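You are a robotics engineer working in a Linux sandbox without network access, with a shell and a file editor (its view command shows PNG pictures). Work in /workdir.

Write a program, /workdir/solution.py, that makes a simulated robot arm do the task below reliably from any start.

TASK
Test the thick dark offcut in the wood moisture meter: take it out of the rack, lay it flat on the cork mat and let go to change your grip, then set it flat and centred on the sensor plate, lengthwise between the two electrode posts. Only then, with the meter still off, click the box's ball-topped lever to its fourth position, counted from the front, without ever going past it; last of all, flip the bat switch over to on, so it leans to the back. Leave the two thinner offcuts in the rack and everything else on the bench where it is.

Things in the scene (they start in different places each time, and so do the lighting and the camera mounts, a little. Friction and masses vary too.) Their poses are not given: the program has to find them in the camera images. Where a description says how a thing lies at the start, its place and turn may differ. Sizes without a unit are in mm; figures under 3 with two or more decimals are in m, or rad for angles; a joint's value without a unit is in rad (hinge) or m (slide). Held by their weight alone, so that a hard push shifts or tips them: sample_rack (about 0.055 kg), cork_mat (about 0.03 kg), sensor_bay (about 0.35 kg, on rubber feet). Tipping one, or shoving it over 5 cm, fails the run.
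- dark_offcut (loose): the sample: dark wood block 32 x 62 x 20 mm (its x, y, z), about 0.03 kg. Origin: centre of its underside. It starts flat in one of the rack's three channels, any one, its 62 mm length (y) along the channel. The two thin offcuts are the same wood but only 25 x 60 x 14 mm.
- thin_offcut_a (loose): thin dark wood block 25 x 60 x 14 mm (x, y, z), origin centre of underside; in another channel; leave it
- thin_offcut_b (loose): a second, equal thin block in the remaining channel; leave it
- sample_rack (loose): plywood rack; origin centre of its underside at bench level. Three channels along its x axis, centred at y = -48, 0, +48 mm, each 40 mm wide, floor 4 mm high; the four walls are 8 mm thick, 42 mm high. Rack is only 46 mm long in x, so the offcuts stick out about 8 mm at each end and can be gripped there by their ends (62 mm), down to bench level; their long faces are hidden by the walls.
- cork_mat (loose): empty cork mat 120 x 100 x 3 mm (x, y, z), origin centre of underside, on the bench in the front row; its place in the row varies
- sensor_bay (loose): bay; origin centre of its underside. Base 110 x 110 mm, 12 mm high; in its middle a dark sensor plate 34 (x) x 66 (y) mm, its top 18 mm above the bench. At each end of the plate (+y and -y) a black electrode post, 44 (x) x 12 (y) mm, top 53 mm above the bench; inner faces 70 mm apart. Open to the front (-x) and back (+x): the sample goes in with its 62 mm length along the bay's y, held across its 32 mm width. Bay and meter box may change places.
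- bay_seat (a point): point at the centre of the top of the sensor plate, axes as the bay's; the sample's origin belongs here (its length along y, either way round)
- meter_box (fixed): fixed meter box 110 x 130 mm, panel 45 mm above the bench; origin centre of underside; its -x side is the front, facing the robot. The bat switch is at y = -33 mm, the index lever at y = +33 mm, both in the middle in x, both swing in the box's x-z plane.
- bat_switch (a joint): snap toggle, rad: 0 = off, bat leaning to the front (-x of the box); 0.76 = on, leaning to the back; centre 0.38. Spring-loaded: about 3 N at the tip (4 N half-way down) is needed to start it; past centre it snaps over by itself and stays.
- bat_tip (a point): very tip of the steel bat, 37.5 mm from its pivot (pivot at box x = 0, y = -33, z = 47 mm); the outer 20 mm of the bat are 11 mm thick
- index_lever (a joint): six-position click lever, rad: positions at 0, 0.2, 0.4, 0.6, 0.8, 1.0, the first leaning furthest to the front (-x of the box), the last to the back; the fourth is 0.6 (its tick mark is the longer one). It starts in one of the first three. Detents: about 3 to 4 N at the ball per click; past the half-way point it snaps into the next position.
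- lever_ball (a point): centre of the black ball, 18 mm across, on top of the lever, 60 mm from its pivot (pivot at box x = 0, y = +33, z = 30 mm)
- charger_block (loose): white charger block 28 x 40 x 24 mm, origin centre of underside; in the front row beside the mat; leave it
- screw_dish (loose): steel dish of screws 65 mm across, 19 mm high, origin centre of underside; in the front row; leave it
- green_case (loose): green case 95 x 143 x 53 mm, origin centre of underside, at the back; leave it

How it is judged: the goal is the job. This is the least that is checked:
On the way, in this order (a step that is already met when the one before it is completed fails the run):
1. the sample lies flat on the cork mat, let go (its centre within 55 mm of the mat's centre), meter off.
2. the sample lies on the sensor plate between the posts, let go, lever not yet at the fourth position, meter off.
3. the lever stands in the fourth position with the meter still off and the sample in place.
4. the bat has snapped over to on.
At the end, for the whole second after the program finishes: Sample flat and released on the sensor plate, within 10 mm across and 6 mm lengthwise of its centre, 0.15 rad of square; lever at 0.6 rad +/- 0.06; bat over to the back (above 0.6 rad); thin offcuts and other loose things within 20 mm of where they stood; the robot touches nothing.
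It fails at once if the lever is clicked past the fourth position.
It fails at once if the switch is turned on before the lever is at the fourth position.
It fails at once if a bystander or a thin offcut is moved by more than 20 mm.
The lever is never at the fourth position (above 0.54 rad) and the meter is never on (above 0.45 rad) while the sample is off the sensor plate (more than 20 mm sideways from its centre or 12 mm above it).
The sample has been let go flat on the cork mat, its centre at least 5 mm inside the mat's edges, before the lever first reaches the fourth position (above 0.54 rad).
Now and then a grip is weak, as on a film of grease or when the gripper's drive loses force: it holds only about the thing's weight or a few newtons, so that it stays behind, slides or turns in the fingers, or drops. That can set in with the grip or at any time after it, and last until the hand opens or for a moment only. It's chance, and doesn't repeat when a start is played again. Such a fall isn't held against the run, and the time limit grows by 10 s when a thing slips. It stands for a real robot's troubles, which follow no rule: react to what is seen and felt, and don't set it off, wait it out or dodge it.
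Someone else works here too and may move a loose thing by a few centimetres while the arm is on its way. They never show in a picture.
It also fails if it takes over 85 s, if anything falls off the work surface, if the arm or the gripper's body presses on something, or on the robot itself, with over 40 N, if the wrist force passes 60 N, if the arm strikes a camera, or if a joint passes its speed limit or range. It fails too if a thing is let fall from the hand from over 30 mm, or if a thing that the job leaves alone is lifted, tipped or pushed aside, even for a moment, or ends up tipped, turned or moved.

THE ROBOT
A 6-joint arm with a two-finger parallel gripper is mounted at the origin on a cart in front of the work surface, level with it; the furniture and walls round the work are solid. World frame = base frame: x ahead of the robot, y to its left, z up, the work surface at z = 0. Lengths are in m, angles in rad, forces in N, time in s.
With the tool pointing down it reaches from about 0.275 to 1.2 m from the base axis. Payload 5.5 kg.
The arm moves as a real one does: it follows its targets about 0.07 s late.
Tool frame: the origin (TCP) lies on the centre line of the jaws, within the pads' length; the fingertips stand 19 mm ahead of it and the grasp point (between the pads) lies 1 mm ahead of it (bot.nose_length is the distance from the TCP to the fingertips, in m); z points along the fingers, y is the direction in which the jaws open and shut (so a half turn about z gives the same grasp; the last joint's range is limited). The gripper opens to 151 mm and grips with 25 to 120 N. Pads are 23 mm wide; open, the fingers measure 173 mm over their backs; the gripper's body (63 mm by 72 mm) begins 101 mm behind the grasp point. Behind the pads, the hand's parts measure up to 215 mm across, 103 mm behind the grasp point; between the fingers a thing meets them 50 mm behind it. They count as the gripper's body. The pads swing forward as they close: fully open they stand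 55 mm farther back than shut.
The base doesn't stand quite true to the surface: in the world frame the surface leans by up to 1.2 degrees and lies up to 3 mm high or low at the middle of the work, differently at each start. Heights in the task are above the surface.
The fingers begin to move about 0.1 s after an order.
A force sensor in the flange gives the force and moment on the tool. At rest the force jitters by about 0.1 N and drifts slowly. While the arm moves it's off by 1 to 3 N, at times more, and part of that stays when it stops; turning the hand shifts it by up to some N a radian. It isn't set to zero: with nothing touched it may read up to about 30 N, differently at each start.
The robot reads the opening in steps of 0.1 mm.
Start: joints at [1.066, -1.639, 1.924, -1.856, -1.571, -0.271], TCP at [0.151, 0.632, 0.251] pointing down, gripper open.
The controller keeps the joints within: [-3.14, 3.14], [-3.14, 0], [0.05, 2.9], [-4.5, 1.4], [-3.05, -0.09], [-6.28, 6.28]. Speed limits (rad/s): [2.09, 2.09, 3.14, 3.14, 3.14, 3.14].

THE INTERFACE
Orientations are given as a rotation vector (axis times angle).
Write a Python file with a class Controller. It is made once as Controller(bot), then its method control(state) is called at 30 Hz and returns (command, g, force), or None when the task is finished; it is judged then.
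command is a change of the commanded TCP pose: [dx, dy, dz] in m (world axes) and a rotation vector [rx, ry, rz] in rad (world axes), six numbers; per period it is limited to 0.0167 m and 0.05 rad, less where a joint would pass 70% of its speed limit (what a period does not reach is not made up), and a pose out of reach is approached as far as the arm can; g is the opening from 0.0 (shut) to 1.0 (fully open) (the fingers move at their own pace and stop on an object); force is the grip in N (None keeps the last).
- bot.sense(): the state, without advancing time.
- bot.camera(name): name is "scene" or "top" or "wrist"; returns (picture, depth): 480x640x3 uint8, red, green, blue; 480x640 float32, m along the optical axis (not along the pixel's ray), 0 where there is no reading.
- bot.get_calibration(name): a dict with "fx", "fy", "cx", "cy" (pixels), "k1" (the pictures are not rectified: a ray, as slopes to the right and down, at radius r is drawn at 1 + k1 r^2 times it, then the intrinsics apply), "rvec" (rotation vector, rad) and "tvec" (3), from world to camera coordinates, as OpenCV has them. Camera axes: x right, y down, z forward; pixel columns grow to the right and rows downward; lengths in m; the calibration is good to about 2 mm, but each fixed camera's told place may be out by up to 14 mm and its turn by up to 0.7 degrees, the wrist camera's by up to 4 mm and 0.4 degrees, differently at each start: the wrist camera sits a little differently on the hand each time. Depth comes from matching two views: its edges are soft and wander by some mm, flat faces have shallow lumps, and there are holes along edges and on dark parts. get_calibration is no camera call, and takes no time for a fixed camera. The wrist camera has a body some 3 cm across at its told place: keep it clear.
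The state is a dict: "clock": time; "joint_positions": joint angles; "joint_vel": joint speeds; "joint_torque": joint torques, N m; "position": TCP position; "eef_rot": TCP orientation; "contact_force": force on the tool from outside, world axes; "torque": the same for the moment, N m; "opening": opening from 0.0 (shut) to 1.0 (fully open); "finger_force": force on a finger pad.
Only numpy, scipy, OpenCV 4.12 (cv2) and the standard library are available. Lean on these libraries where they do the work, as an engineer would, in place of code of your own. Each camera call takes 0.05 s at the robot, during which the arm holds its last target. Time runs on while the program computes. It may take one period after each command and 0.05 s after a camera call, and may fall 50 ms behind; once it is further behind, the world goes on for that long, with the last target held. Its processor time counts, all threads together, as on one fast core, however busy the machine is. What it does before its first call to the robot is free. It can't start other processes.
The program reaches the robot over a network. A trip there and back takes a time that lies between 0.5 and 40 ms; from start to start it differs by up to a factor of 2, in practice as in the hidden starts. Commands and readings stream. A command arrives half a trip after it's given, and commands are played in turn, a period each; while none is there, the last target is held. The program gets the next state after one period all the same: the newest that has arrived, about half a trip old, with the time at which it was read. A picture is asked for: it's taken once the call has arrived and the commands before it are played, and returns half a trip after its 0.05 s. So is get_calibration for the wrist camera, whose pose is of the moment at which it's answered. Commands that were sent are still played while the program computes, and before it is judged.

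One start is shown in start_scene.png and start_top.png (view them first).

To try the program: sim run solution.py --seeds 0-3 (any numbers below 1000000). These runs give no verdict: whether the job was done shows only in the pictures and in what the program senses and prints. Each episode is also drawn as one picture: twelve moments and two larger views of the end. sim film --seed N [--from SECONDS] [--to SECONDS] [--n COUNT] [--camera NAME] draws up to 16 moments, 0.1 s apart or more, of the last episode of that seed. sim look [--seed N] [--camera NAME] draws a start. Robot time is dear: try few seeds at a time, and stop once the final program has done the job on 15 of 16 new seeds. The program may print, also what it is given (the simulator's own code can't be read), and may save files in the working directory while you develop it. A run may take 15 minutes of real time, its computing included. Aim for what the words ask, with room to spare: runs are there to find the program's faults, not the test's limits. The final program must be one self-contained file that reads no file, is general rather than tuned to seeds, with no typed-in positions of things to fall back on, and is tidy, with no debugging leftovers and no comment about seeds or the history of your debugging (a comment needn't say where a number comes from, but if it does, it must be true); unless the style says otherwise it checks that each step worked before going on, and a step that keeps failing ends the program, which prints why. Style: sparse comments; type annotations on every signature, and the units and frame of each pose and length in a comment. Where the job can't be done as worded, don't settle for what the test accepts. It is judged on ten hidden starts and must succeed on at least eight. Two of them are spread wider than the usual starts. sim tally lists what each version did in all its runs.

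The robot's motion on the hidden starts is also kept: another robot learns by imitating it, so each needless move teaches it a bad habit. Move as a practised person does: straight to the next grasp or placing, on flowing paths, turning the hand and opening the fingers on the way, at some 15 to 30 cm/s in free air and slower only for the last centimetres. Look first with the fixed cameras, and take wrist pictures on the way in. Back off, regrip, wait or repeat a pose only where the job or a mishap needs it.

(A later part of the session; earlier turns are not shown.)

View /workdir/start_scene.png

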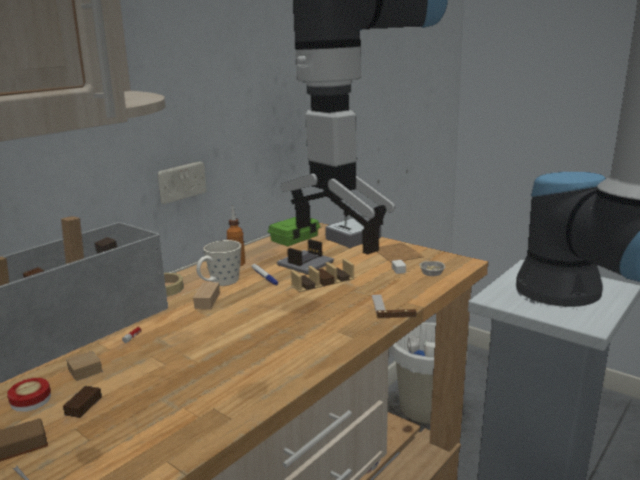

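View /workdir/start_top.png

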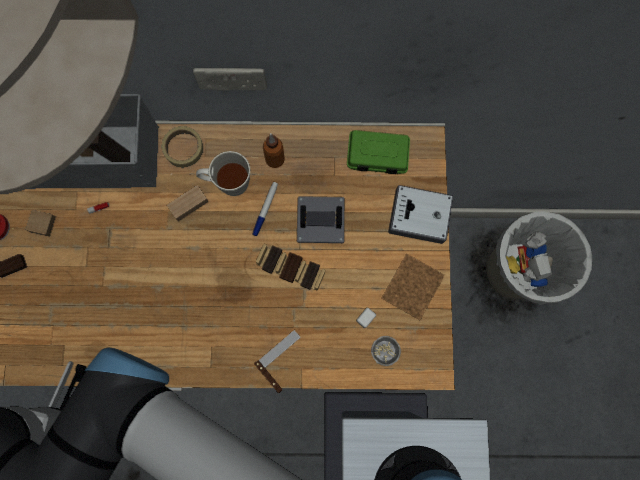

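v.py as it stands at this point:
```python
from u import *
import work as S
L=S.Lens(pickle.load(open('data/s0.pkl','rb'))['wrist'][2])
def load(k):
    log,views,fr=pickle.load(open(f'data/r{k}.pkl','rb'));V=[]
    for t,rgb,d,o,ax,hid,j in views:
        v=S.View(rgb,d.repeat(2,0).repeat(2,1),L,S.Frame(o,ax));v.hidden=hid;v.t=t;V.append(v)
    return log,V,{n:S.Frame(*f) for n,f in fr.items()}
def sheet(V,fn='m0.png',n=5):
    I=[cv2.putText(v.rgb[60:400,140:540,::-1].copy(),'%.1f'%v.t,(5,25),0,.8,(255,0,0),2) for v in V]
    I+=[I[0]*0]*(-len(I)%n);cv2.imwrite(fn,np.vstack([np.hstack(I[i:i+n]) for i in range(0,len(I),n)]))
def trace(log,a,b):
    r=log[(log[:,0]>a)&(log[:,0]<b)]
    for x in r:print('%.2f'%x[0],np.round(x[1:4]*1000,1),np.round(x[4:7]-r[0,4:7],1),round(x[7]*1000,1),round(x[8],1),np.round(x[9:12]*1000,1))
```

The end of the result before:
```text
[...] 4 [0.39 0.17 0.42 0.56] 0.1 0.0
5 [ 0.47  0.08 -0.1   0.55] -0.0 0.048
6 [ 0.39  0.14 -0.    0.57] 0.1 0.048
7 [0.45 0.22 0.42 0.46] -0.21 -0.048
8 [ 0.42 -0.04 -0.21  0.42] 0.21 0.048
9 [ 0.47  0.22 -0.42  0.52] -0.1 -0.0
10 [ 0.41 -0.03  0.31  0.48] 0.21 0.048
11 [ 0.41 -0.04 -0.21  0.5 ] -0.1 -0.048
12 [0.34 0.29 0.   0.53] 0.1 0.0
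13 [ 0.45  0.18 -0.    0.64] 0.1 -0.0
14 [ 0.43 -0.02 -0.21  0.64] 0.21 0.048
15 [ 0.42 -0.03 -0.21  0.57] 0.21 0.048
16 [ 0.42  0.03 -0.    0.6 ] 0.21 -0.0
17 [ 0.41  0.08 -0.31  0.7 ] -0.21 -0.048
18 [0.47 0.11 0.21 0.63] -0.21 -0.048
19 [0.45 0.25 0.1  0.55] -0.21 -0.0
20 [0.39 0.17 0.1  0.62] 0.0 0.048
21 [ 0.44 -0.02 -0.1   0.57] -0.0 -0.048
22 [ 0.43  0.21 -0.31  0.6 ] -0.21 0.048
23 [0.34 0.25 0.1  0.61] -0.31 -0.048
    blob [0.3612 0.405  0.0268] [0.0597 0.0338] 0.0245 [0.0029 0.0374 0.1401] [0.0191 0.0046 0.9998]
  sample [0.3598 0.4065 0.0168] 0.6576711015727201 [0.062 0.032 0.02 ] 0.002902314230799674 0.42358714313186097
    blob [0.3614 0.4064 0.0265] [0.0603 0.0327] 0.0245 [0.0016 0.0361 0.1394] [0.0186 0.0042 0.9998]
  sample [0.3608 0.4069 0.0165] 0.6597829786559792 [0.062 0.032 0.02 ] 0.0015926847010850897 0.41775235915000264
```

```bash
cd /workdir; cat work.py dbg.py > d.py; sim run d.py --seeds 2-7 > o.txt; grep -v -E "blob|mount" o.txt | cut -c1-190
```

```text
seed 2: ran (19.77 s)
  peaks (forces smoothed over 0.04 s; joint_speed as a share of its limit): {'wrist_N': 23.99, 'joint_speed': 0.42}; upsets: ['cork_mat was moved 19 mm at 4.3 s']
  printed:
    top (array([0.398, 0.276]), -0.21) (array([ 0.438, -0.032]), -0.1) (array([0.518, 0.2  ]), -0.1) (array([ 0.618, -0.016]), -0.1) (array([0.4079, 0.3227]), -0.21)
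    look t=1.87 [0.3863 0.3488 0.0939] 1.36
      sample [0.3984 0.3186 0.015 ] -0.24662879474919386 [0.062 0.032 0.02 ] 0.0024170735031366353 0.5036370354970233
      rack [ 0.386   0.268  -0.0002] 0.4309222400188446
    look t=2.18 [0.4026 0.3208 0.0701] 1.34
      sample [0.3988 0.3182 0.0149] -0.2635290163330666 [0.062 0.032 0.02 ] 0.001156196847558022 0.46694224824866204
      rack [ 0.39    0.268  -0.0003] 0.4713498055934906
      grip t=3.08 0.06087262599469496 37.337214946746826
    look t=4.87 [0.4321 0.0177 0.0777] 0.7
      hold [0.5985 0.     6.6372] [0.     0.     6.1296] 0.009 0.03000758899404642
      mat [ 0.442  -0.048  -0.0042] -0.10473390254358045 0.3095581531524658
    look t=5.15 [ 0.4391 -0.0321  0.072 ] 0.62
      hold [0.2822 0.     6.7518] [0.     0.     6.1296] 0.014 0.029650126854524762
      mat [ 0.442 -0.048 -0.004] -0.10473019265300677 0.4076363742351532
      bump [-5.1667  2.8058 14.5195]
      touch t=6.05 0.2793790253307251
    look t=7.93 [ 0.442  -0.0482  0.066 ] 2.13
      sample [ 0.4416 -0.0488  0.0087] -0.981321773766286 [0.062 0.032 0.02 ] 0.002283838495612145 0.6586094954573324
      mat [ 0.442  -0.048  -0.0043] -0.1047457739089706 0.4930175840854645
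      grip t=8.50 0.0540636074270557 0.0
    8.5 s: the fingers did not shut on the sample; looking for it.
    look t=9.48 [ 0.4416 -0.0488  0.11  ] 2.16
      sample [ 0.4418 -0.0485  0.009 ] -0.9753451247644018 [0.062 0.032 0.02 ] 0.0034533337801694874 0.6618051513807442
    look t=9.97 [ 0.4417 -0.0484  0.0741] 2.17
      sample [ 0.4415 -0.0488  0.009 ] -0.982931508615998 [0.062 0.032 0.02 ] 0.0035633807182312016 0.6530580993745867
      grip t=10.87 0.03036822281167109 34.84657108783722
    look t=12.18 [0.5032 0.1519 0.0908] 1.6
      hold [ 1.4396  0.     11.5696] [ 0.      0.     11.0637] 0.011 0.05776737260433659
      bay [ 0.51    0.196  -0.0007] 0.7087318897247314 [ 0.5098  0.1953 -0.0007] -0.09560065289014298 0.5094397260621076
    look t=12.47 [0.5124 0.1906 0.0905] 1.49
      hold [ 1.4359  0.     11.6147] [ 0.      0.     11.0637] 0.012 0.057789947595294704
      bay [ 0.5098  0.1993 -0.0007] 0.4434181749820709 [ 0.5086  0.1952 -0.0008] -0.09512063678653869 0.5555478819597047
      touch t=13.47 -0.38485719653665734
    look t=14.15 [0.5086 0.1949 0.0784] 1.48
      bay [ 0.5086  0.1992 -0.0011] 0.34194132685661316 [ 0.5085  0.1947 -0.0012] -0.09320078697101199 0.48765846034030524
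      sample [0.5084 0.1961 0.0275] 1.4797564074705538 [0.062 0.032 0.02 ] 0.003103629603981972 0.3713351085246446
      seated [-0.1046  1.7098  0.6628] 0.00216086764666934
    look t=14.93 [0.548  0.0774 0.1345] 1.47
      box [ 0.61   -0.016  -0.0028] 0.26575490832328796 [ 0.6107 -0.0185 -0.0028] -0.09182424575509485 0.5740744434871443
    look t=15.25 [0.5645 0.0283 0.1344] 1.47
      box [ 0.61   -0.02   -0.0029] 0.42249974608421326 [ 0.6104 -0.0234 -0.0029] -0.10526107778926817 0.5992264307921431
      lever 0.20999999999999983 85.22222222222223
    look t=17.10 [ 0.5719 -0.0485  0.0818] 1.47
      lever 0.6199999999999997 157.02777777777777
    look t=18.45 [ 0.5645 -0.0783  0.1441] 1.47
      bat 59 0.011005955085567608
    Done: sample seated, lever at the fourth position, meter on.
    KEY 7317
seed 3: ran (19.06 s)
  peaks (forces smoothed over 0.04 s; joint_speed as a share of its limit): {'wrist_N': 12.87, 'joint_speed': 0.42}; upsets: ['cork_mat was moved 25 mm at 1.5 s']
  printed:
    top (array([0.43 , 0.448]), 0.1) (array([0.502, 0.188]), 0.21) (array([ 0.566, -0.008]), -0.21) (array([0.642, 0.196]), 0.0) (array([0.4348, 0.4003]), 0.1)
    look t=1.71 [0.4087 0.4218 0.0966] 1.64
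      sample [0.4356 0.4122 0.0113] 0.07444184631735262 [0.062 0.032 0.02 ] 0.002281869679689408 0.39470863891628477
      rack [ 0.43    0.46   -0.0031] 0.6919333338737488
    look t=2.02 [0.4347 0.4069 0.0684] 1.66
      sample [0.4362 0.412  0.0113] 0.06891241694885197 [0.062 0.032 0.02 ] 0.0018960804790258412 0.40894474745311393
      rack [ 0.43    0.46   -0.0031] 0.6921221613883972
      grip t=2.92 0.06087262599469496 37.347198128700256
    look t=4.29 [0.4898 0.2276 0.0739] 2.17
      hold [1.0355 0.     6.3523] [0.     0.     6.1296] -0.001 0.02999438404656104
      mat [ 0.49    0.224  -0.0032] 0.10471708933291664 0.43043604493141174
    look t=4.73 [0.4916 0.2158 0.0613] 2.29
      hold [1.0558 0.     6.3633] [0.     0.     6.1296] -0.011 0.029913673745610936
      mat [ 0.49    0.224  -0.0033] 0.10471575224943616 0.4912799894809723
      bump [-1.9587  0.3367  6.1438]
      touch t=5.57 0.8030611718179634
    look t=7.34 [0.4898 0.224  0.0667] 0.75
      sample [0.4883 0.2246 0.0102] 0.7256338135728555 [0.062 0.032 0.02 ] 0.001794791698455811 0.6452470744154043
      mat [ 0.494   0.224  -0.0032] 0.10467688722269174 0.5225935578346252
      grip t=7.91 0.0540636074270557 0.0
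    7.9 s: the fingers did not shut on the sample; looking for it.
    look t=8.85 [0.4883 0.2246 0.1101] 0.73
      sample [0.4885 0.2248 0.0102] 0.7160383620056643 [0.062 0.032 0.02 ] 0.003881658345460892 0.6426086545063391
    look t=9.29 [0.4885 0.2247 0.0766] 0.72
      sample [0.4883 0.2243 0.0103] 0.7204784873948284 [0.062 0.032 0.02 ] 0.0029348758161067967 0.6360390138782289
      grip t=10.19 0.030232042440318303 35.382142066955566
    look t=11.33 [0.5498 0.0398 0.0901] 1.23
      hold [ 1.2123  0.     11.5108] [ 0.      0.     11.0637] 0.015 0.05876347670172804
      bay [ 0.566  0.004 -0.003] 0.26678988337516785 [ 0.5648  0.0009 -0.0031] -0.262721065402368 0.5235097597126934
    look t=11.61 [0.563  0.0027 0.0888] 1.32
      hold [ 1.4425  0.     11.5164] [ 0.      0.     11.0637] 0.008 0.058716769104816546
      bay [ 0.5648  0.0049 -0.0029] 0.40243950486183167 [ 0.5653  0.001  -0.0029] -0.267597115975345 0.6135862833894293
      bump [-1.8343  0.6645  8.9005]
      touch t=12.44 1.216523534849738
    look t=13.12 [0.5652 0.0009 0.077 ] 1.3
      bay [ 0.5653  0.005  -0.0032] 0.33622679114341736 [ 0.5656  0.0013 -0.0032] -0.25895673510581796 0.5204920545202619
      sample [ 0.5642 -0.0001  0.0255] 1.3088780688492476 [0.062 0.032 0.02 ] 0.0038345948904752736 0.526394035576848
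      seated [-0.6525 -1.4466  0.731 ] -0.0029615228398309767
    look t=14.06 [0.5809 0.1699 0.1341] 1.5
      box [ 0.646   0.208  -0.0003] 0.7767555117607117 [ 0.6463  0.2054 -0.0003] -0.062086700998405325 0.6321739405401486
      lever 0.06999999999999992 168.69444444444446
    look t=14.37 [0.5911 0.2281 0.1338] 1.53
      box [ 0.6463  0.2094 -0.0003] 0.5250544548034668 [ 0.6453  0.2055 -0.0003] -0.06631107862737656 0.6215354450970971
      lever 0.059999999999999915 157.26851851851853
    look t=16.41 [0.6072 0.1794 0.0842] 1.5
      lever 0.6199999999999997 156.57407407407408
    look t=17.75 [0.6003 0.1502 0.1467] 1.5
      bat 63 0.010240260068986833
    Done: sample seated, lever at the fourth position, meter on.
    KEY 88482
seed 4: ran (19.98 s)
  peaks (forces smoothed over 0.04 s; joint_speed as a share of its limit): {'wrist_N': 15.74, 'joint_speed': 0.42}
  printed:
    top (array([0.446, 0.436]), -0.52) (array([0.39 , 0.172]), 0.42) (array([0.698, 0.008]), 0.1) (array([0.546, 0.108]), 0.1) (array([0.4462, 0.436 ]), -0.52)
    look t=1.73 [0.4181 0.4547 0.0974] 1.07
      sample [0.4535 0.4253 0.0167] -0.5107545965546816 [0.062 0.032 0.02 ] 0.0027354703396558766 0.40836417769212263
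      rack [0.454  0.428  0.0022] 0.6143965125083923
    look t=2.05 [0.4495 0.4306 0.0713] 1.05
      sample [0.4553 0.4285 0.0168] -0.497933671270788 [0.062 0.032 0.02 ] 0.002265023916959763 0.4172398272372068
      rack [0.454  0.428  0.0023] 0.6603276133537292
      grip t=2.95 0.06087262599469496 38.009408712387085
    look t=4.45 [0.4005 0.2111 0.0801] 0.66
      hold [0.5977 0.     6.5289] [0.     0.     6.1296] -0.022 0.02929507542728011
      mat [0.398  0.164  0.0033] 0.41890944179374673 0.3243732154369354
    look t=4.72 [0.3953 0.1761 0.0742] 0.6
      hold [0.0395 0.     6.5573] [0.     0.     6.1296] -0.013 0.030469751011671133
      mat [0.398  0.164  0.0034] 0.4189135840924486 0.42042842507362366
      bump [-3.0608  0.4864 11.7746]
      touch t=5.55 1.0140440053246977
    look t=7.38 [0.3982 0.164  0.0734] 2.12
      sample [0.3991 0.1633 0.017 ] -0.9723582774115931 [0.062 0.032 0.02 ] 0.0019138817787170415 0.6258017744007476
      mat [0.398  0.164  0.0036] 0.41887968078838944 0.5096197724342346
      grip t=7.94 0.0540636074270557 0.0
    7.9 s: the fingers did not shut on the sample; looking for it.
    look t=8.90 [0.3991 0.1633 0.11  ] 2.17
      sample [0.3989 0.1633 0.017 ] -0.9695923249854426 [0.062 0.032 0.02 ] 0.0022258440256118783 0.6289532722812471
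    look t=9.32 [0.3991 0.1633 0.0839] 2.17
      sample [0.3991 0.1633 0.0173] -0.9717095718330304 [0.062 0.032 0.02 ] 0.002508477225899697 0.6221322030083022
      grip t=10.26 0.03036822281167109 35.042935609817505
    look t=11.93 [0.6703 0.0226 0.1199] 1.72
      hold [ 1.318   0.     11.7089] [ 0.      0.     11.0637] 0.006 0.058593003627023924
      bay [ 0.71    0.004  -0.0002] 0.28222426772117615 [ 0.7113  0.0003 -0.0002] 0.08984123259598796 0.5854732932633139
    look t=12.22 [0.7028 0.0052 0.0896] 1.67
      hold [ 1.3042  0.     11.6919] [ 0.      0.     11.0637] -0.0 0.05864307977897808
      bay [0.7113 0.0043 0.0006] 0.3678607642650604 [0.7116 0.0014 0.0006] 0.0902911121521783 0.5953980331602454
      bump [-1.2434  0.289   7.1683]
      touch t=13.03 1.6757912164833826
    look t=13.75 [0.712  0.0014 0.0805] 1.66
      bay [0.7116 0.0054 0.0006] 0.31687748432159424 [0.7109 0.0016 0.0007] 0.0955591163446459 0.4950389982703379
      sample [0.7115 0.0009 0.0291] -1.4793764717004931 [0.062 0.032 0.02 ] 0.003349460497498513 0.4316237878446926
      seated [ 0.1781 -0.8093  0.4494] -0.004139261250242443
    look t=14.84 [0.5335 0.1086 0.1343] 1.67
      box [0.558 0.1   0.002] 0.5025256276130676 [0.5576 0.0983 0.002 ] 0.08690003082931035 0.6326455117628305
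      lever -5.551115123125783e-17 146.60648148148147
    look t=15.13 [0.5008 0.1278 0.1349] 1.67
      box [0.5576 0.1023 0.0018] 0.45311984419822693 [0.5571 0.0982 0.0019] 0.08593960269774585 0.6171869743564382
      lever 0.00999999999999994 140.91666666666669
    look t=17.30 [0.5253 0.0668 0.0876] 1.66
      lever 0.6099999999999997 139.537037037037
    look t=18.67 [0.5248 0.0378 0.1509] 1.66
      bat 57 0.00952137883179774
    Done: sample seated, lever at the fourth position, meter on.
    KEY 220855
seed 5: ran (18.73 s)
  peaks (forces smoothed over 0.04 s; joint_speed as a share of its limit): {'wrist_N': 19.55, 'joint_speed': 0.53}
  printed:
    top (array([0.39 , 0.372]), -0.21) (array([0.47 , 0.076]), -0.1) (array([0.53 , 0.228]), -0.0) (array([ 0.602, -0.016]), 0.1) (array([0.3999, 0.4187]), -0.21)
    look t=1.57 [0.3745 0.4406 0.0999] 1.36
      sample [0.3926 0.4222 0.0161] -0.2135244366714275 [0.062 0.032 0.02 ] 0.0018771411031484608 0.3659124787854429
      rack [0.382  0.368  0.0007] 0.46586742997169495
    look t=1.88 [0.3956 0.4207 0.0713] 1.36
      sample [0.3934 0.4222 0.0162] -0.22414619561672566 [0.062 0.032 0.02 ] 0.0018591460883617406 0.3902401299857095
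      rack [0.382  0.368  0.0008] 0.4245622754096985
      grip t=2.78 0.06087262599469496 37.081453800201416
    look t=4.59 [0.4609 0.1164 0.079 ] 0.75
      hold [0.7734 0.     6.3984] [0.     0.     6.1296] 0.013 0.029058455105458653
      mat [ 0.47    0.08   -0.0044] -0.10469940449894637 0.37543752789497375
    look t=4.83 [0.4688 0.0838 0.0715] 0.69
      hold [0.7978 0.     6.4935] [0.     0.     6.1296] 0.013 0.028999847423001955
      mat [ 0.47    0.08   -0.0042] -0.10469382678632128 0.4411671757698059
      bump [-3.145   0.1806  8.9053]
      touch t=5.67 0.8272231301831752
    look t=7.51 [0.47   0.0798 0.0659] 2.21
      sample [0.4703 0.079  0.009 ] -0.8978352667569065 [0.062 0.032 0.02 ] 0.0009211571067571644 0.7047051234921811
      mat [ 0.47    0.08   -0.0043] -0.10469525984243144 0.5312601327896118
      grip t=8.07 0.0540636074270557 0.0
    8.1 s: the fingers did not shut on the sample; looking for it.
    look t=9.05 [0.4703 0.079  0.11  ] 2.24
      sample [0.4704 0.0789 0.0091] -0.9031216130118667 [0.062 0.032 0.02 ] 0.003066425129771233 0.703491493725469
    look t=9.53 [0.4702 0.0789 0.0741] 2.24
      sample [0.4703 0.079  0.0091] -0.8926439315612749 [0.062 0.032 0.02 ] 0.002363883808255196 0.6934655553873744
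      grip t=10.43 0.03036822281167109 34.87651348114014
    look t=11.33 [0.5142 0.1882 0.0908] 1.75
      hold [ 0.716   0.     17.1289] [ 0.      0.     11.0637] 0.014 0.059551825052697654
      bay [ 0.53    0.228  -0.0018] 0.6605967283248901 [ 0.5287  0.228  -0.0018] 0.003375669576560956 0.6156352018417405
    look t=11.57 [0.5266 0.2206 0.092 ] 1.6
      hold [ 0.7231  0.     17.1721] [ 0.      0.     17.1289] 0.015 0.05980524853342066
      bay [ 0.5287  0.232  -0.0018] 0.4614439606666565 [ 0.5287  0.2281 -0.0019] 0.01681279432380295 0.6034721873231937
      bump [-2.6617 -0.9275 11.3129]
      touch t=12.44 0.8878945146111178
    look t=13.08 [0.5288 0.2278 0.0774] 1.59
      bay [ 0.5287  0.2321 -0.0019] 0.3274634778499603 [ 0.5285  0.2278 -0.002 ] 0.016808267436608456 0.541358423405007
      sample [0.5285 0.226  0.0267] -1.5656407018810854 [0.062 0.032 0.02 ] 0.0043020927459001546 0.49246510874341287
      seated [-0.0422 -1.353   0.7535] -0.011652642522797185
    look t=13.99 [0.5401 0.0689 0.1346] 1.65
      box [ 0.59    0.     -0.0057] 0.2116525024175644 [ 0.602  -0.0101 -0.0058] 0.07006928201378396 0.5810761232540058
    look t=14.30 [0.5437 0.0173 0.1344] 1.67
      box [ 0.602  -0.012  -0.0059] 0.4437520205974579 [ 0.603  -0.0112 -0.0059] 0.07494317917543926 0.5915672718157898
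      lever 0.4199999999999998 54.0
    look t=14.68 [0.5618 0.0154 0.1261] 1.65
      box [ 0.603  -0.0112 -0.0058] 0.4105992317199707 [ 0.6034 -0.0113 -0.0058] 0.09029992754672309 0.5800777160684804
      lever 0.4099999999999998 48.800925925925924
    look t=16.08 [ 0.5708 -0.0438  0.0789] 1.66
      lever 0.5999999999999996 54.74537037037037
    look t=17.43 [ 0.5696 -0.0747  0.141 ] 1.66
      bat 61 0.009009656713109774
    Done: sample seated, lever at the fourth position, meter on.
    KEY 42465
seed 6: ran (18.57 s)
  peaks (forces smoothed over 0.04 s; joint_speed as a share of its limit): {'wrist_N': 22.82, 'joint_speed': 0.45}
  printed:
    top (array([0.426, 0.332]), -0.1) (array([0.394, 0.144]), -0.0) (array([0.534, 0.228]), 0.1) (array([0.602, 0.08 ]), 0.42) (array([0.4311, 0.3798]), -0.1)
    look t=1.82 [0.4063 0.4022 0.0995] 1.45
      sample [0.4319 0.3827 0.0172] -0.11708788846397766 [0.062 0.032 0.02 ] 0.0011933466196060172 0.42775924752620664
      rack [0.422  0.332  0.0028] 0.4613058567047119
    look t=2.18 [0.4315 0.3813 0.0715] 1.46
      sample [0.4331 0.3826 0.0172] -0.12246706913801475 [0.062 0.032 0.02 ] 0.0025815946757793418 0.4519337121320548
      rack [0.43   0.332  0.0027] 0.44371387362480164
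      grip t=3.12 0.06087262599469496 37.598024010658264
    look t=4.52 [0.401  0.1846 0.0798] 0.89
      hold [0.8212 0.     6.1789] [0.     0.     6.1296] -0.009 0.029941084322098858
      mat [0.402 0.144 0.002] 1.4660563326229816 0.2931647300720215
    look t=4.78 [0.3986 0.151  0.0735] 0.8
      hold [0.6864 0.     6.2012] [0.     0.     6.1296] 0.0 0.03003978775672195
      mat [0.398 0.148 0.002] 4.5030609338654486e-05 0.408954381942749
      bump [-3.0595  0.7586  9.874 ]
      touch t=5.68 0.9942730585096871
    look t=7.51 [0.3983 0.1479 0.0721] 2.31
      sample [0.3996 0.1472 0.0158] -0.7969546257517113 [0.062 0.032 0.02 ] 0.001970163464546204 0.6666202957064955
      mat [0.394  0.148  0.0024] 3.5842208853587762e-06 0.5146026015281677
      grip t=8.07 0.0540636074270557 0.0
    8.1 s: the fingers did not shut on the sample; looking for it.
    look t=9.03 [0.3996 0.1472 0.11  ] 2.34
      sample [0.3993 0.147  0.0158] -0.7948135869828246 [0.062 0.032 0.02 ] 0.0022743594944477086 0.6644948220175435
    look t=9.46 [0.3994 0.147  0.083 ] 2.35
      sample [0.3995 0.1472 0.0162] -0.7965480947427768 [0.062 0.032 0.02 ] 0.0032027726173400883 0.6661829977664565
      grip t=10.39 0.03036822281167109 34.983147382736206
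    look t=11.29 [0.4999 0.2074 0.0908] 1.85
      hold [ 1.1388  0.     11.5943] [ 0.      0.     11.0637] 0.009 0.05899454148584904
      bay [0.538  0.232  0.0005] 0.5100981593132019 [0.5387 0.2317 0.0005] 0.05186006770007621 0.6174238135120739
    look t=11.56 [0.5299 0.2257 0.0909] 1.69
      hold [ 1.1066  0.     11.6374] [ 0.      0.     11.0637] 0.009 0.05917277698154089
      bay [0.5387 0.2357 0.0007] 0.43930283188819885 [0.5375 0.2316 0.0007] 0.047160774696676344 0.6299310853526646
      bump [-1.1252 -0.0762  5.1853]
      touch t=12.32 1.9076393531678586
    look t=13.05 [0.5378 0.2316 0.0806] 1.62
      bay [0.5375 0.2356 0.0004] 0.32449012994766235 [0.5369 0.2312 0.0004] 0.055231535848741124 0.547209095814329
      sample [0.5374 0.2301 0.0293] -1.5248995514665529 [0.062 0.032 0.02 ] 0.002908910542726517 0.4605895542895506
      seated [-0.1421 -1.0189  0.8771] -0.0093347605203975
    look t=13.71 [0.539  0.1456 0.1347] 1.84
      box [ 0.598   0.084  -0.0006] 0.22864452004432678 [ 0.6015  0.0821 -0.0007] 0.4040321842256426 0.5542934790735331
    look t=14.03 [0.5394 0.0954 0.134 ] 1.97
      box [ 0.602   0.08   -0.0011] 0.42700672149658203 [ 0.6024  0.0782 -0.0011] 0.37579930354670865 0.6020531079967377
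      lever 0.33999999999999975 116.10185185185188
    look t=14.37 [0.5499 0.0924 0.1293] 1.97
      box [ 0.6024  0.0822 -0.001 ] 0.4305231273174286 [ 0.6027  0.078  -0.001 ] 0.37292093406648097 0.5827556441836025
      lever 0.33999999999999975 157.6851851851852
    look t=15.90 [0.5814 0.038  0.0844] 1.94
      lever 0.6099999999999997 162.51851851851853
    look t=17.26 [0.5894 0.0095 0.1471] 1.94
      bat 63 0.008586525311793939
    Done: sample seated, lever at the fourth position, meter on.
    KEY 97314
seed 7: ran (19.22 s)
  peaks (forces smoothed over 0.04 s; joint_speed as a share of its limit): {'wrist_N': 19.26, 'joint_speed': 0.42}
  printed:
    top (array([0.502, 0.464]), 0.1) (array([0.45 , 0.224]), 0.42) (array([0.598, 0.02 ]), -0.21) (array([0.582, 0.2  ]), 0.1) (array([0.5067, 0.4161]), 0.1)
    look t=1.99 [0.4849 0.4294 0.1085] 1.65
      sample [0.5087 0.415  0.0179] 0.15261446457140404 [0.062 0.032 0.02 ] 0.003508775413036347 0.4112302358061606
      rack [0.502  0.464  0.0039] 0.6834160685539246
    look t=2.45 [0.5081 0.4151 0.0722] 1.71
      sample [0.5097 0.4152 0.0178] 0.14253285292711526 [0.062 0.032 0.02 ] 0.0013020226508378974 0.437753144781861
      rack [0.506  0.464  0.0038] 0.704295814037323
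      grip t=3.35 0.06087262599469496 38.16587805747986
    look t=4.65 [0.4611 0.2616 0.0808] 2.2
      hold [0.8198 0.     6.4926] [0.     0.     6.1296] 0.009 0.03023054205129815
      mat [ 0.446   0.224  -0.0007] 0.41882187122218184 0.3149128556251526
    look t=4.92 [0.4503 0.23   0.0733] 2.3
      hold [0.8478 0.     6.445 ] [0.     0.     6.1296] 0.019 0.029319801810738608
      mat [ 0.446   0.224  -0.0009] 0.4188174338607389 0.38365721702575684
      bump [-4.6301 -0.7132 13.6752]
      touch t=5.75 1.0451698416273254
    look t=7.58 [0.4458 0.2238 0.0691] 0.79
      sample [0.4444 0.2234 0.0127] 0.7564328361080874 [0.062 0.032 0.02 ] 0.001887892290949822 0.6674740707720045
      mat [ 0.446   0.224  -0.0007] 0.4188278235346078 0.4567832052707672
      grip t=8.14 0.0540636074270557 0.0
    8.1 s: the fingers did not shut on the sample; looking for it.
    look t=9.10 [0.4444 0.2234 0.1101] 0.76
      sample [0.4445 0.2234 0.0127] 0.7593021933947304 [0.062 0.032 0.02 ] 0.003695382654666901 0.6579847719340468
    look t=9.56 [0.4445 0.2234 0.0788] 0.76
      sample [0.4445 0.2236 0.0131] 0.7545830645722713 [0.062 0.032 0.02 ] 0.0022602462321519856 0.6624056278907632
      grip t=10.49 0.03036822281167109 35.21440029144287
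    look t=11.82 [0.579  0.0451 0.1191] 1.29
      hold [ 0.9935  0.     11.7679] [ 0.      0.     11.0637] 0.016 0.05862824772066221
      bay [ 0.598  0.024 -0.003] 0.3451691269874573 [ 0.5957  0.0179 -0.0032] -0.1791110688849256 0.6278420358940517
    look t=12.06 [0.5933 0.025  0.0963] 1.35
      hold [ 1.091   0.     11.8195] [ 0.      0.     11.0637] 0.013 0.058177775354707015
      bay [ 0.5957  0.0219 -0.0024] 0.3962301015853882 [ 0.5959  0.0196 -0.0025] -0.1782435296909319 0.6195037432613745
      bump [-1.5571  0.5123 10.5878]
      touch t=12.89 1.440603521303284
    look t=13.62 [0.596  0.0192 0.0773] 1.39
      bay [ 0.5959  0.0236 -0.0028] 0.33697453141212463 [ 0.5957  0.0198 -0.0029] -0.17248357285850108 0.5209787066621975
      sample [0.5951 0.0179 0.0258] 1.3885236740416373 [0.062 0.032 0.02 ] 0.002525648951530457 0.4276007375792764
      seated [-0.0179 -1.5071  0.6982] -0.00978907989475819
    look t=14.57 [0.5398 0.1784 0.1346] 1.61
      box [0.578  0.2    0.0003] 0.689466655254364 [0.5812 0.1994 0.0003] 0.11371569165083299 0.6160602487143192
      lever 0.2899999999999998 121.93518518518518
    look t=14.87 [0.5319 0.2194 0.1344] 1.67
      box [0.5772 0.2034 0.0001] 0.4909769594669342 [0.58   0.1995 0.0001] 0.11035962085495758 0.602315529100769
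      lever 0.2899999999999998 143.39814814814815
    look t=16.53 [0.5475 0.166  0.0846] 1.68
      lever 0.6199999999999997 156.49074074074076
    look t=17.90 [0.5461 0.1361 0.1472] 1.68
      bat 58 0.00997620612529367
    Done: sample seated, lever at the fourth position, meter on.
    KEY 52429
seed 2 drawn, picture: /workdir/pics/film_36_2.png
seed 3 drawn, picture: /workdir/pics/film_36_3.png
seed 4 drawn, picture: /workdir/pics/film_36_4.png
seed 5 drawn, picture: /workdir/pics/film_36_5.png
seed 6 drawn, picture: /workdir/pics/film_36_6.png
seed 7 drawn, picture: /workdir/pics/film_36_7.png
6 run
```

```bash
cd /workdir; python3 -c "
from v import *
log,V,F=load(42465);l2,V2,F=load(7317);sheet(V[-10:]+V2[-7:-2]);trace(l2,12.9,13.7)"
```

View /workdir/m0.png

```text
12.93 [508.5 194.9  52.1] [0. 0. 0.] 31.6 7.7 [508.5 194.9  42.1]
12.97 [508.5 194.9  48.4] [ 0.2  0.1 -0.8] 31.6 7.7 [508.5 194.9  41.6]
13.00 [508.3 194.9  45.3] [ 0.1 -0.2 -1.9] 31.6 7.7 [508.5 194.9  41.3]
13.03 [508.1 194.9  43.1] [ 0.1  0.5 -2.2] 31.6 7.7 [508.5 194.9  40.9]
13.07 [508.  194.9  41.8] [ 0.3  0.2 -1.4] 31.6 7.7 [508.5 194.9  40.6]
13.10 [508.1 194.9  41.2] [ 0.1  0.1 -0. ] 31.6 7.7 [508.5 194.9  40.3]
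13.13 [508.2 194.9  40.9] [-0.3  0.   0.2] 31.6 7.7 [508.5 194.9  39.9]
13.17 [508.3 194.9  40.6] [-0.2 -0.1  0.8] 31.6 7.7 [508.5 194.9  39.6]
13.20 [508.4 194.9  40.4] [-0.3  0.1  0.1] 31.6 7.7 [508.5 194.9  39.3]
13.23 [508.4 194.9  40.1] [-0.5  0.2  0.2] 31.6 7.7 [508.5 194.9  38.9]
13.27 [508.5 194.9  39.8] [-0.4  0.4  0.3] 31.6 7.7 [508.5 194.9  38.6]
13.30 [508.5 194.9  39.5] [-0.4  0.4  0.6] 31.6 7.7 [508.5 194.9  38.3]
13.33 [508.5 194.9  39.2] [-0.6  0.   1.4] 31.6 7.9 [508.5 194.9  37.9]
13.37 [508.5 194.9  38.9] [-0.4  0.1  1.3] 31.7 7.7 [508.5 194.9  37.6]
13.40 [508.5 194.9  38.5] [-0.4 -0.3  1.7] 31.7 7.7 [508.5 194.9  37.3]
13.43 [508.5 194.9  38.2] [-0.8 -0.3  1.2] 31.7 7.7 [508.5 194.9  36.9]
13.47 [508.6 194.9  37.9] [-0.8  0.1  1.3] 31.7 7.7 [508.5 194.9  36.9]
13.50 [508.5 194.9  37.6] [-0.5  0.1  1.5] 31.7 7.7 [508.5 194.9  36.9]
13.53 [508.5 194.9  37.2] [-0.5  0.5  1. ] 31.7 7.7 [508.5 194.9  36.9]
13.57 [508.5 194.9  37. ] [-0.6  0.5  1.1] 31.7 7.7 [508.5 194.9  36.9]
13.60 [508.5 194.9  37. ] [-0.5  0.   1.3] 31.7 7.7 [508.5 194.9  36.9]
13.63 [508.5 194.9  36.9] [0.2 0.2 0.7] 35.5 0.0 [508.5 194.9  36.9]
13.67 [508.5 194.9  36.9] [0.1 0.3 0.7] 40.7 0.0 [508.5 194.9  37. ]
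```

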